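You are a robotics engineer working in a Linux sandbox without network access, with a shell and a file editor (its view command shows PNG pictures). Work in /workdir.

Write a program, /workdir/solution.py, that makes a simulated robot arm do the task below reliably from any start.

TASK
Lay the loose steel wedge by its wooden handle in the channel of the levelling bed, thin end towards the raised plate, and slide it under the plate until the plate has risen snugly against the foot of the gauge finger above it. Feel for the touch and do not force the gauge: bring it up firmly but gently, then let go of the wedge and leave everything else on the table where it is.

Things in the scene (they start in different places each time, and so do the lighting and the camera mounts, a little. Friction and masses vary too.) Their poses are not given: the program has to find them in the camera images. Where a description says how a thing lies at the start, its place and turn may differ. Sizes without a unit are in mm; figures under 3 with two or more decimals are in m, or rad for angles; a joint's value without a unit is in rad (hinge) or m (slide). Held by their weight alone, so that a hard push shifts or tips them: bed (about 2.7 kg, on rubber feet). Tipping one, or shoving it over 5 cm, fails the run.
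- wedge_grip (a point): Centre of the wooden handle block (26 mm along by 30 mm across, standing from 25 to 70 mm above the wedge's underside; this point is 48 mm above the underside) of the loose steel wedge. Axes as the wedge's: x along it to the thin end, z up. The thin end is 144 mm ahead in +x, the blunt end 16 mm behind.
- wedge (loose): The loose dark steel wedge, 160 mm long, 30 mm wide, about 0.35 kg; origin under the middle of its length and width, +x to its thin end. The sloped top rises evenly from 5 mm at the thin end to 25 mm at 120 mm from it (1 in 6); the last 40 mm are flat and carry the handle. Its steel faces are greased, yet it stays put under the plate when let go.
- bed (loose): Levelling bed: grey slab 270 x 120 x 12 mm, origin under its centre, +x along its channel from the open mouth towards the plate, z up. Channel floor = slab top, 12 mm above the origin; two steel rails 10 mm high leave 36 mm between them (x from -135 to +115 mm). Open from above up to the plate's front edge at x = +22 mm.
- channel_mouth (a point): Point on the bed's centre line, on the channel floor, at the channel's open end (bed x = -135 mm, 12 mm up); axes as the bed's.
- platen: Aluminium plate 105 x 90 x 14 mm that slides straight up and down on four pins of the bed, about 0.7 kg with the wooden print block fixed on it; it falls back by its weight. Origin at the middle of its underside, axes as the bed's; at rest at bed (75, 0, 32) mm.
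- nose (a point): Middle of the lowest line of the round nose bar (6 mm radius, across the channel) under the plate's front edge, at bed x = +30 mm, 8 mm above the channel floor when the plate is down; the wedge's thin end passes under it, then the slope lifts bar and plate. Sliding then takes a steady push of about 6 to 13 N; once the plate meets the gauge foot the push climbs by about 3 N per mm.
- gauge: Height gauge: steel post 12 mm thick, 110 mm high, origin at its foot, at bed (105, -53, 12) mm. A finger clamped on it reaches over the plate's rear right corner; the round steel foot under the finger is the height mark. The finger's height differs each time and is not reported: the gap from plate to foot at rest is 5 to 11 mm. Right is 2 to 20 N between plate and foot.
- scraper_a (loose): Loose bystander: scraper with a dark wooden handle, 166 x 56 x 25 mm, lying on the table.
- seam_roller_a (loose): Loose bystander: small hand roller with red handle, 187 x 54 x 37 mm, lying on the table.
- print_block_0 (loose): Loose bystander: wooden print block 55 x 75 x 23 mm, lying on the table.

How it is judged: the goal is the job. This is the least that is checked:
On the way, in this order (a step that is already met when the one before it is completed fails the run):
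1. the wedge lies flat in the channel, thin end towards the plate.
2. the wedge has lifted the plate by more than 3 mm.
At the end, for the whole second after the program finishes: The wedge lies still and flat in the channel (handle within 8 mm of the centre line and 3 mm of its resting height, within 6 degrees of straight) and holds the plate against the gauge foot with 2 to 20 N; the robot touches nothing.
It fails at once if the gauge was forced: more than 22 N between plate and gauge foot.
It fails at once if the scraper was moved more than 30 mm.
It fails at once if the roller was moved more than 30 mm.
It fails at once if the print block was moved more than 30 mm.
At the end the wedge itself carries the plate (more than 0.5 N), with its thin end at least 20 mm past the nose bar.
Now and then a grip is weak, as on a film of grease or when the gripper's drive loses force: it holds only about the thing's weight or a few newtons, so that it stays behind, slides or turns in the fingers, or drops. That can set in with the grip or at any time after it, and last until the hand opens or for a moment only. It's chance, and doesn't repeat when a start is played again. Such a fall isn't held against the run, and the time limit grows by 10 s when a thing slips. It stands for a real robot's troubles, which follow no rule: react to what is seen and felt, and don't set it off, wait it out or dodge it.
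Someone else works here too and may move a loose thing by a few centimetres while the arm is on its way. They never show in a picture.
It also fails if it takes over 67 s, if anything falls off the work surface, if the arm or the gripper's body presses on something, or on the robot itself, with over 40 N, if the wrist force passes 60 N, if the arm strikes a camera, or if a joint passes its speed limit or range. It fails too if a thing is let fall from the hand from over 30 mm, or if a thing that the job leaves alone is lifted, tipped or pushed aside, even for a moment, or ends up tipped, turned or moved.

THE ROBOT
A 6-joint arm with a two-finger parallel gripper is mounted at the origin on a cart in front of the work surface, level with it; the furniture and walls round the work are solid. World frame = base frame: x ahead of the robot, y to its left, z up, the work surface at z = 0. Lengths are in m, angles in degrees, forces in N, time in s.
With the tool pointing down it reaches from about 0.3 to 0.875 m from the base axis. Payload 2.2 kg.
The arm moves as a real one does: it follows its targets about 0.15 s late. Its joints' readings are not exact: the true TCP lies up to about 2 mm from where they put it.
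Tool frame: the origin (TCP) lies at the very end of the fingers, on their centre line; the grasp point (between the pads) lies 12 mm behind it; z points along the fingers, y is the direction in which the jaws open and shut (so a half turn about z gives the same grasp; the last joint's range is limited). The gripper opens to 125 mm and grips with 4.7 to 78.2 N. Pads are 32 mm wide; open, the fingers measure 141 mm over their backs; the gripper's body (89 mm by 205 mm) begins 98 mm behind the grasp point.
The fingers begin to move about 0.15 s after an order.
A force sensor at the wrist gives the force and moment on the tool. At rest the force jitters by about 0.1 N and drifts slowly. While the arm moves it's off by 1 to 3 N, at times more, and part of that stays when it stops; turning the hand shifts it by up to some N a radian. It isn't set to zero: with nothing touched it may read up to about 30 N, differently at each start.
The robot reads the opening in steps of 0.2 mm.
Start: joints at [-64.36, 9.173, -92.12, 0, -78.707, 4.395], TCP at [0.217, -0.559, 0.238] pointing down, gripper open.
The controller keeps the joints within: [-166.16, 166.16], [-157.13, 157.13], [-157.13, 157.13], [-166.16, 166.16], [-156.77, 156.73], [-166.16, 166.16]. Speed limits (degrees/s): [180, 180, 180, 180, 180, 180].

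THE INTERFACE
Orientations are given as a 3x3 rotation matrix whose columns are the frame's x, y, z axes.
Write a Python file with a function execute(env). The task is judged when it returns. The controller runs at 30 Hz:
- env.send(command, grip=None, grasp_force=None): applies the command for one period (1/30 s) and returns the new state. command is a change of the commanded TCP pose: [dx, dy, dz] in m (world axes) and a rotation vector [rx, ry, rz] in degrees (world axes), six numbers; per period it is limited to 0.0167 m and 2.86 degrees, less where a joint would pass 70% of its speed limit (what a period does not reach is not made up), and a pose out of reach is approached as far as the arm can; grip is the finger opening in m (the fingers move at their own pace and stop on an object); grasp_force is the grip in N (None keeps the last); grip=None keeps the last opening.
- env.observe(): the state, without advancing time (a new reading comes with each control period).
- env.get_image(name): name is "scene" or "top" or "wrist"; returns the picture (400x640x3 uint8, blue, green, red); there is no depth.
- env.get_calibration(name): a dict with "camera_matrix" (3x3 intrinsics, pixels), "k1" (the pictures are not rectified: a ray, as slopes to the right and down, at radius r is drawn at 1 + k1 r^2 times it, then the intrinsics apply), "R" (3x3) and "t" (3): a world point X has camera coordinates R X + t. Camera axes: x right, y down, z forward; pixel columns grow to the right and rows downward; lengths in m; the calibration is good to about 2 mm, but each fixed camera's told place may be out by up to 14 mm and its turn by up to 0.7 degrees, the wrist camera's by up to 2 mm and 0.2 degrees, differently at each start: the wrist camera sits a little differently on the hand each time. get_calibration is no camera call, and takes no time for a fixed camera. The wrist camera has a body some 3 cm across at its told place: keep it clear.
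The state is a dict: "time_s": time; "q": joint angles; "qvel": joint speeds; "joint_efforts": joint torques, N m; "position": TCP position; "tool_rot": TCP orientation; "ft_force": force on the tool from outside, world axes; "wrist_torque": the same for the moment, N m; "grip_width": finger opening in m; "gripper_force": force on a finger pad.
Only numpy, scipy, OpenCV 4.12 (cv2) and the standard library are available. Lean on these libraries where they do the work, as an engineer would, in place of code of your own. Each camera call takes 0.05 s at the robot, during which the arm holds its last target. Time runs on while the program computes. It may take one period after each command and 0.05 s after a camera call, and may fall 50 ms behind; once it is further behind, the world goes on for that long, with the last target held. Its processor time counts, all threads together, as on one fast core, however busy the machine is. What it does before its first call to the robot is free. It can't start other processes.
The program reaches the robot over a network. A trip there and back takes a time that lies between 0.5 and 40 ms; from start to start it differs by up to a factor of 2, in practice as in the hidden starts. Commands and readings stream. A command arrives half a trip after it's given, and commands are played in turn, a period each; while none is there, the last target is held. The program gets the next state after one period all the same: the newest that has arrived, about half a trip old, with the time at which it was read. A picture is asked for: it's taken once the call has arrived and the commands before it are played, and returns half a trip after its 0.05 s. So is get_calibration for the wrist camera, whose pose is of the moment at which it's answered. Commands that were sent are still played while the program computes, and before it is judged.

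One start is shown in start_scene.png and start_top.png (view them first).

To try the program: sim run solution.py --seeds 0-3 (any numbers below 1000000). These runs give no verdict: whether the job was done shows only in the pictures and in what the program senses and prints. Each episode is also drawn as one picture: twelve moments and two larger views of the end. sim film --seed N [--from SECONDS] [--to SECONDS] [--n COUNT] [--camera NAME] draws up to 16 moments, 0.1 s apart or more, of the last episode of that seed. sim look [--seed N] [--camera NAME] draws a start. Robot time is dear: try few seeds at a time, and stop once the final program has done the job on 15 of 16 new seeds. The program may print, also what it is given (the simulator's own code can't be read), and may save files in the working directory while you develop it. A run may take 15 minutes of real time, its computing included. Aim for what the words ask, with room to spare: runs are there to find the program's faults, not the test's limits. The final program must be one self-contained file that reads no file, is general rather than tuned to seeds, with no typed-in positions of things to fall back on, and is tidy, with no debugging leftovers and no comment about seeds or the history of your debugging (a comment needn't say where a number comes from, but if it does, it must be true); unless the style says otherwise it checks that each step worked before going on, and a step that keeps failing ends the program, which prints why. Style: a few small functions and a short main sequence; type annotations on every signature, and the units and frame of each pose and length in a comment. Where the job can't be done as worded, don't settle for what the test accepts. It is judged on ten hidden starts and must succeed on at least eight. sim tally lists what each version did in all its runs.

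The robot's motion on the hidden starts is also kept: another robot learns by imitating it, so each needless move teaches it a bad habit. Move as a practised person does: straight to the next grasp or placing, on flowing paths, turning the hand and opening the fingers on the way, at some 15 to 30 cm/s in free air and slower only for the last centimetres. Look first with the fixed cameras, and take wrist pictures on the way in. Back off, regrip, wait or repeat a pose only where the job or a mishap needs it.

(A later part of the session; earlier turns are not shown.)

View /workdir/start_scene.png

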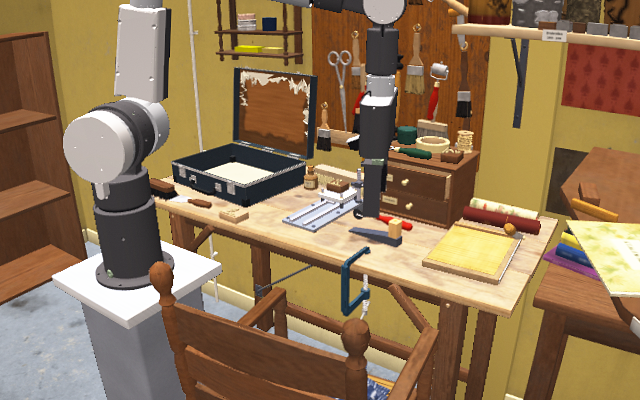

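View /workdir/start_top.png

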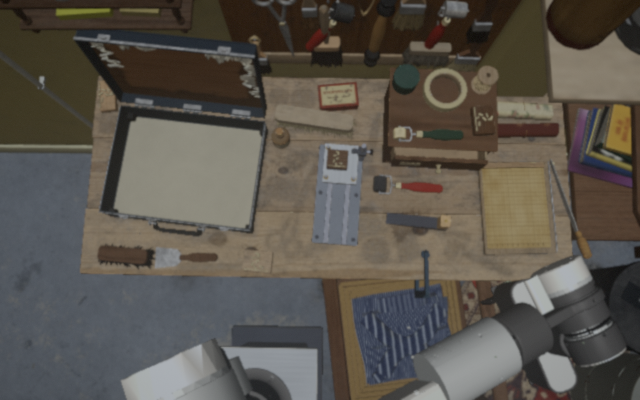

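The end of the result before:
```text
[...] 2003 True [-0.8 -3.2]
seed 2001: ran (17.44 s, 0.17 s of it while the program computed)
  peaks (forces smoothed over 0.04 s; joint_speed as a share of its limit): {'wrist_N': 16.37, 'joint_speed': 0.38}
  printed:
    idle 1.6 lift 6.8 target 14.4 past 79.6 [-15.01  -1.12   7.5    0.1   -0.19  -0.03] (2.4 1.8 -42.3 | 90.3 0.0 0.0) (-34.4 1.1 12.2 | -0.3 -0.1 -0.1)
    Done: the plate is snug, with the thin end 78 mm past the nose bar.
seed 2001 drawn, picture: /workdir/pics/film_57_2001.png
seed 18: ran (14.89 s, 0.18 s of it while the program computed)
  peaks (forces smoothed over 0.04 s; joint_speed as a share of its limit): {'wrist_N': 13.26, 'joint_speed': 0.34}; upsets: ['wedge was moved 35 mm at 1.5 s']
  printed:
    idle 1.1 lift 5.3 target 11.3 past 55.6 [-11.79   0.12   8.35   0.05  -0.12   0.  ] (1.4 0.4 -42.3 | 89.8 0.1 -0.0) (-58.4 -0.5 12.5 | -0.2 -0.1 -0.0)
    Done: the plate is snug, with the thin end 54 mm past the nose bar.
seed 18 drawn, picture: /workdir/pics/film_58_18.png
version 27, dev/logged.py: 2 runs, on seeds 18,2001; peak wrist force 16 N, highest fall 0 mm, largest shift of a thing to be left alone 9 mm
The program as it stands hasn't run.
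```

```bash
cd /workdir && python3 -c "
import pickle
for s in (2001,18): print('\n'.join(pickle.load(open(f'dev/log/{s}.pkl','rb'))['T'][:12]))"
a=$(sim film --seed 2001 --camera top --from 2.5 --to 4.0 --n 4 | cut -d' ' -f2); b=$(sim film --seed 18 --camera top --n 2| cut -d' ' -f2); c=$(sim film --seed 2001 --camera top --n 2| cut -d' ' -f2); python3 -c "
import cv2,numpy as np,pickle
I=[]
for f in ('$b','$c'):
  im=cv2.imread(f);a,b=im[:,:600],im[:,600:]
  I.append(cv2.resize(np.hstack([x[170:290,280:480] for x in(a,b,cv2.absdiff(a,b)*2)]),(1920,384),interpolation=cv2.INTER_CUBIC))
for s in (18,2001):
  L=pickle.load(open(f'dev/log/{s}.pkl','rb'));tg=[c[2] for c in L['C'] if c[0]=='grasp'][0];k=min(range(len(L['I'])),key=lambda i:abs(L['I'][i][1]-tg))
  I.append(cv2.resize(np.hstack([L['I'][i][2][150:320,90:350] for i in(k-1,k,k+1)]),(1920,418),interpolation=cv2.INTER_CUBIC))
cv2.imwrite('dev/b.png',np.vstack(I))"
```

View /workdir/dev/b.png

```text
0.11 find_wedge (455.5 -383.2 0.0 | -34.4 0.0 0.0)  91ms
0.17 find_bed (558.9 -143.0 0.0 | -7.0 0.0 0.0)  88ms
0.23 track (452.6 -394.3 0.0 | -34.9 0.0 0.0) [1.0] 13ms
1.12 track (455.9 -394.2 0.0 | -35.2 0.0 0.0) [1.0] 12ms
1.78 track (458.0 -393.6 0.0 | -35.5 0.0 0.0) [1.0] 14ms
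2.45 reach (458.0 -393.6 0.0 | -35.5 0.0 0.0) [-0.9319 -0.3628  0.    ]  
2.88 track (457.0 -395.8 -0.0 | -35.2 0.0 0.0) [0.96] 13ms
2.88 fit (457.0 -395.8 0.0 | -35.2 0.0 0.0) 0.9571  11ms
2.88 grasp None  
3.61 slippage 0.0 [0.96] 14ms
3.61 track None [0.0, 0.0] 12ms
3.61 detour [-0.  0. -0.  0.  0.  0.]  
0.11 find_wedge (392.2 -222.2 0.0 | -26.4 0.0 0.0)  92ms
0.17 find_bed (558.8 -142.6 0.0 | -10.6 0.0 0.0)  84ms
0.23 track (387.2 -231.1 0.0 | -26.1 0.0 0.0) [1.0] 13ms
1.42 track (390.6 -228.0 0.0 | -27.1 0.0 0.0) [1.0] 14ms
2.07 track (400.5 -196.4 0.0 | -26.2 0.0 0.0) [0.17, 0.81] 37ms
2.52 track (400.4 -195.9 0.0 | -26.1 0.0 0.0) [0.83, 0.83] 39ms
3.19 reach (400.4 -195.9 0.0 | -26.1 0.0 0.0) [-0.9086  0.4177  0.    ]  
3.61 track (397.9 -196.2 -0.0 | -26.3 0.0 0.0) [0.96] 14ms
3.61 fit (397.9 -196.3 0.3 | -26.3 0.0 0.1) 0.942  11ms
3.61 grasp None  
4.33 slippage 0.0 [0.97] 14ms
4.33 track (558.1 -149.1 0.0 | -10.6 0.0 0.0) [1.0] 14ms
```

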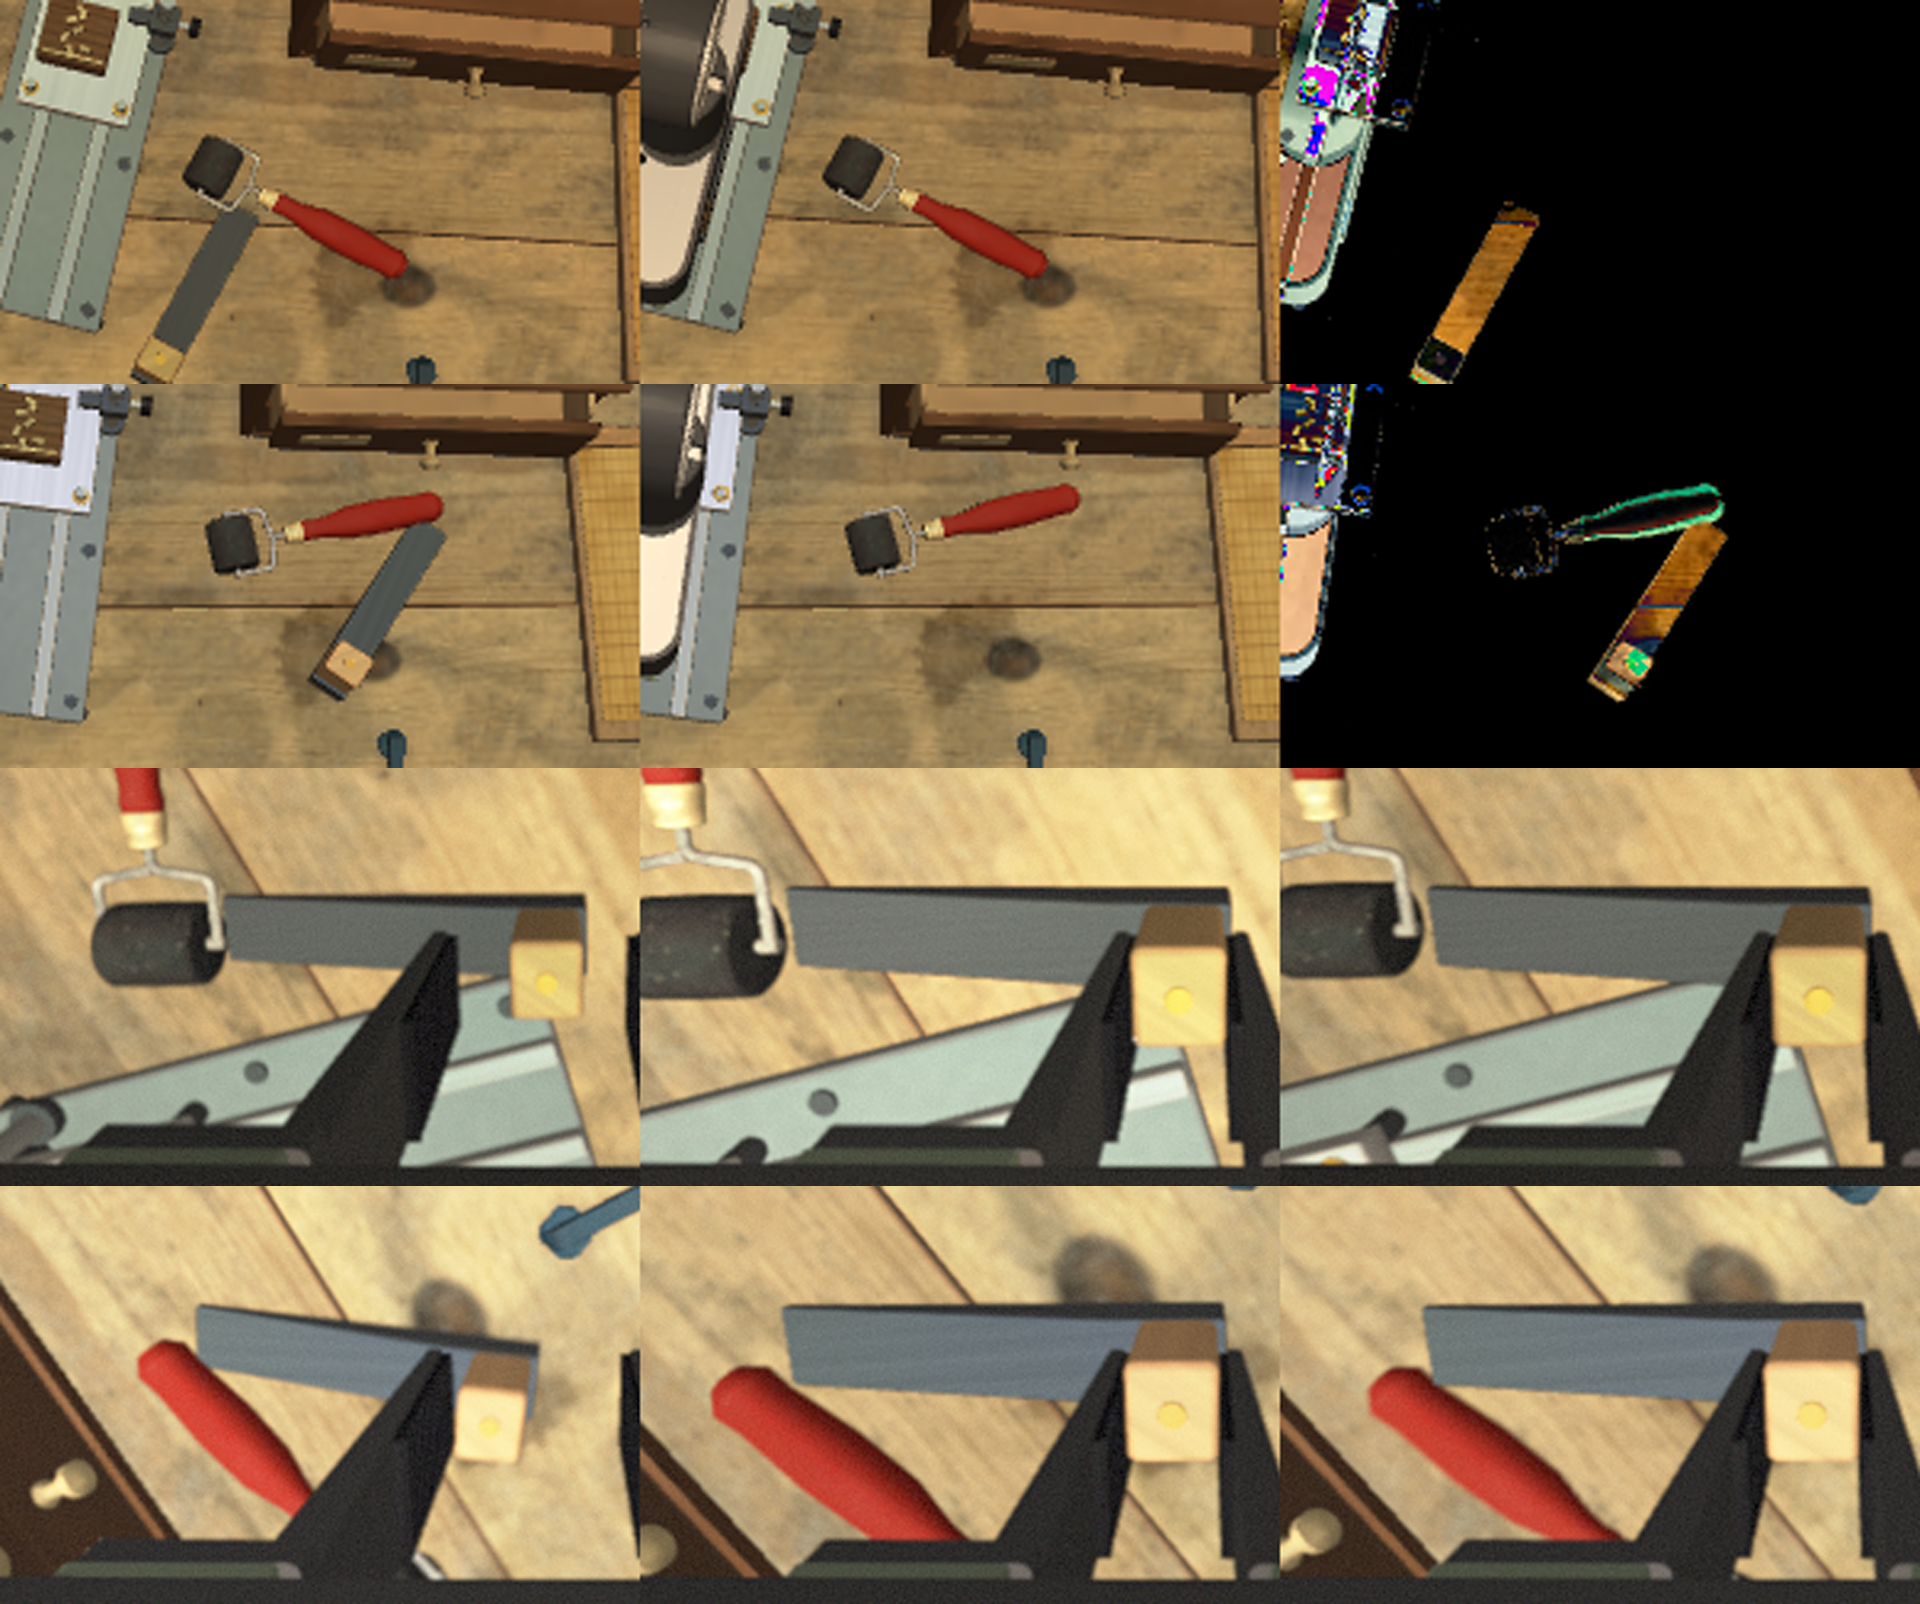

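```bash
cd /workdir && F=""; for t in "2.5 2.6" "2.7 2.8" "2.9 3.0" "3.1 3.2" "3.3 3.4" "3.5 3.6"; do set -- $t; F="$F $(sim film --seed 2001 --camera wrist --from $1 --to $2 --n 2 | cut -d' ' -f2)"; done; python3 -c "
import cv2,numpy as np,pickle
I=[]
for f in '$F'.split():
  im=cv2.imread(f)
  for x in (im[:,:600],im[:,600:]):
    y=cv2.resize(x[190:330,50:330],(640,320),interpolation=cv2.INTER_CUBIC);y[:16,:90]=x[:16,:90];I.append(y)
cv2.imwrite('dev/b.png',np.vstack([np.hstack(I[i:i+3]) for i in range(0,12,3)]))
L=pickle.load(open('dev/log/2001.pkl','rb'))
np.set_printoptions(suppress=True)
from scipy.spatial.transform import Rotation as R
c=np.array([.217,-.559,.238])
for cmd,k,s in L['S']:
  c=c+cmd[:3]
  if 2.55<s['time_s']<3.7: print('%.2f'%s['time_s'],(c*1e3).round(1),(np.array(s['position'])*1e3).round(1),R.from_matrix(np.array(s['tool_rot'])*(1,-1,-1)).as_euler('ZYX',degrees=True).round(2),np.round(s['ft_force'],1),round(s['grip_width']*1e3,1))
"
```

View /workdir/dev/b.png

```text
2.58 [ 456.2 -392.3   41. ] [ 455.7 -392.1   42.7] [-125.5     0.03   -0.14] [ -0.5 -12.4   6.3] 52.0
2.62 [ 456.2 -392.3   41. ] [ 456.1 -392.3   42.3] [-125.51    0.02   -0.09] [ -0.2 -12.7   6.2] 51.6
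2.65 [ 456.2 -392.3   41. ] [ 456.4 -392.4   42.2] [-125.5     0.01   -0.04] [ -0.3 -12.7   6.4] 47.5
2.68 [ 456.2 -392.3   41. ] [ 456.7 -392.7   42.2] [-125.5    0.    -0. ] [ -0.1 -12.6   6.3] 40.8
2.72 [ 456.2 -392.3   41. ] [ 457.  -392.9   42.3] [-125.5    -0.      0.04] [ -0.2 -12.8   6.9] 32.9
2.75 [ 456.2 -392.3   41. ] [ 456.8 -392.7   42.3] [-125.43    0.      0.02] [  0.9 -10.3   7.6] 25.8
2.78 [ 456.2 -392.3   41. ] [ 456.9 -392.8   42.3] [-125.52   -0.01    0.03] [ -0.3 -12.4   7.9] 25.8
2.82 [ 456.2 -392.3   41. ] [ 456.9 -392.8   42.3] [-125.53   -0.      0.03] [ -0.2 -12.2   8.3] 25.8
2.91 [ 456.2 -392.3   41. ] [ 456.9 -392.8   42.3] [-125.53   -0.01    0.03] [ -0.5 -12.1   8.8] 25.8
2.94 [ 456.1 -392.4   41. ] [ 456.9 -392.8   42.3] [-125.53   -0.      0.04] [ -0.5 -12.1   9.1] 25.8
2.98 [ 455.7 -392.5   41. ] [ 456.9 -392.8   42.3] [-125.53   -0.01    0.04] [ -0.7 -11.9   9.6] 25.8
3.01 [ 455.  -392.8   41. ] [ 456.9 -392.8   42.3] [-125.53   -0.01    0.05] [ -0.5 -11.8   9.8] 25.8
3.04 [ 454.1 -393.1   41. ] [ 456.9 -392.8   42.3] [-125.52   -0.01    0.05] [ -0.6 -11.7  10.8] 25.8
3.08 [ 453.  -393.6   41.1] [ 456.9 -392.8   42.3] [-125.49   -0.01    0.06] [ -0.5 -12.   12.1] 25.8
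3.11 [ 451.7 -394.    41.4] [ 456.9 -392.8   42.3] [-125.44   -0.02    0.06] [ -0.1 -11.9  13.7] 25.8
3.14 [ 450.5 -394.5   42.1] [ 456.9 -392.8   42.3] [-125.4    -0.      0.09] [  0.5 -11.3  14.9] 25.8
3.17 [ 449.5 -394.9   43.2] [ 456.8 -392.9   42.3] [-125.38    0.04    0.14] [  2.2 -10.7  13.9] 25.8
3.21 [ 448.7 -395.2   44.9] [ 456.3 -393.2   42.3] [-125.32    0.03    0.18] [  3.  -11.1  11.3] 25.8
3.24 [ 448.2 -395.4   47.2] [ 455.2 -393.6   42.4] [-125.31    0.02    0.18] [  2.5 -12.6   8.4] 25.8
3.27 [ 447.9 -395.5   50.1] [ 453.5 -393.8   42.4] [-125.34    0.      0.11] [  0.5 -13.    5.4] 25.8
3.31 [ 447.8 -395.6   53.5] [ 451.4 -393.7   42.4] [-125.37    0.01   -0.01] [ -0.1 -13.2   2.2] 25.8
3.34 [ 447.8 -395.6   57.4] [ 449.3 -393.2   43.1] [-125.43    0.02   -0.19] [ -0.  -13.2   0.2] 25.8
3.38 [ 447.8 -395.6   61.7] [ 447.4 -392.6   44.6] [-125.45    0.03   -0.38] [ -1.1 -11.7   0.4] 25.8
3.41 [ 447.8 -395.6   66.2] [ 446.4 -392.5   47.1] [-125.47    0.03   -0.45] [ -1.3 -12.3   1.6] 25.8
3.44 [ 447.8 -395.6   70.8] [ 446.1 -392.8   50.4] [-125.47    0.03   -0.41] [ -0.2 -13.2   1.5] 25.8
3.48 [ 447.8 -395.6   75.3] [ 446.1 -393.1   54.2] [-125.48    0.03   -0.37] [  0.1 -14.2   1.7] 25.8
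3.51 [ 447.8 -395.6   79.6] [ 446.1 -393.3   58.5] [-125.48    0.03   -0.34] [  0.6 -12.8   1.6] 25.8
3.54 [ 447.8 -395.6   83.5] [ 446.5 -393.7   63.2] [-125.49    0.03   -0.27] [ -0.  -13.3   1.7] 25.8
3.64 [ 447.8 -395.5   86.9] [ 448.8 -395.7   77.6] [-125.48    0.01    0.09] [ -0.6 -12.8   5. ] 25.8
3.67 [ 447.8 -395.2   89.8] [ 449.7 -396.5   81.1] [-125.47   -0.      0.24] [  0.5 -13.3   5.2] 25.8
```

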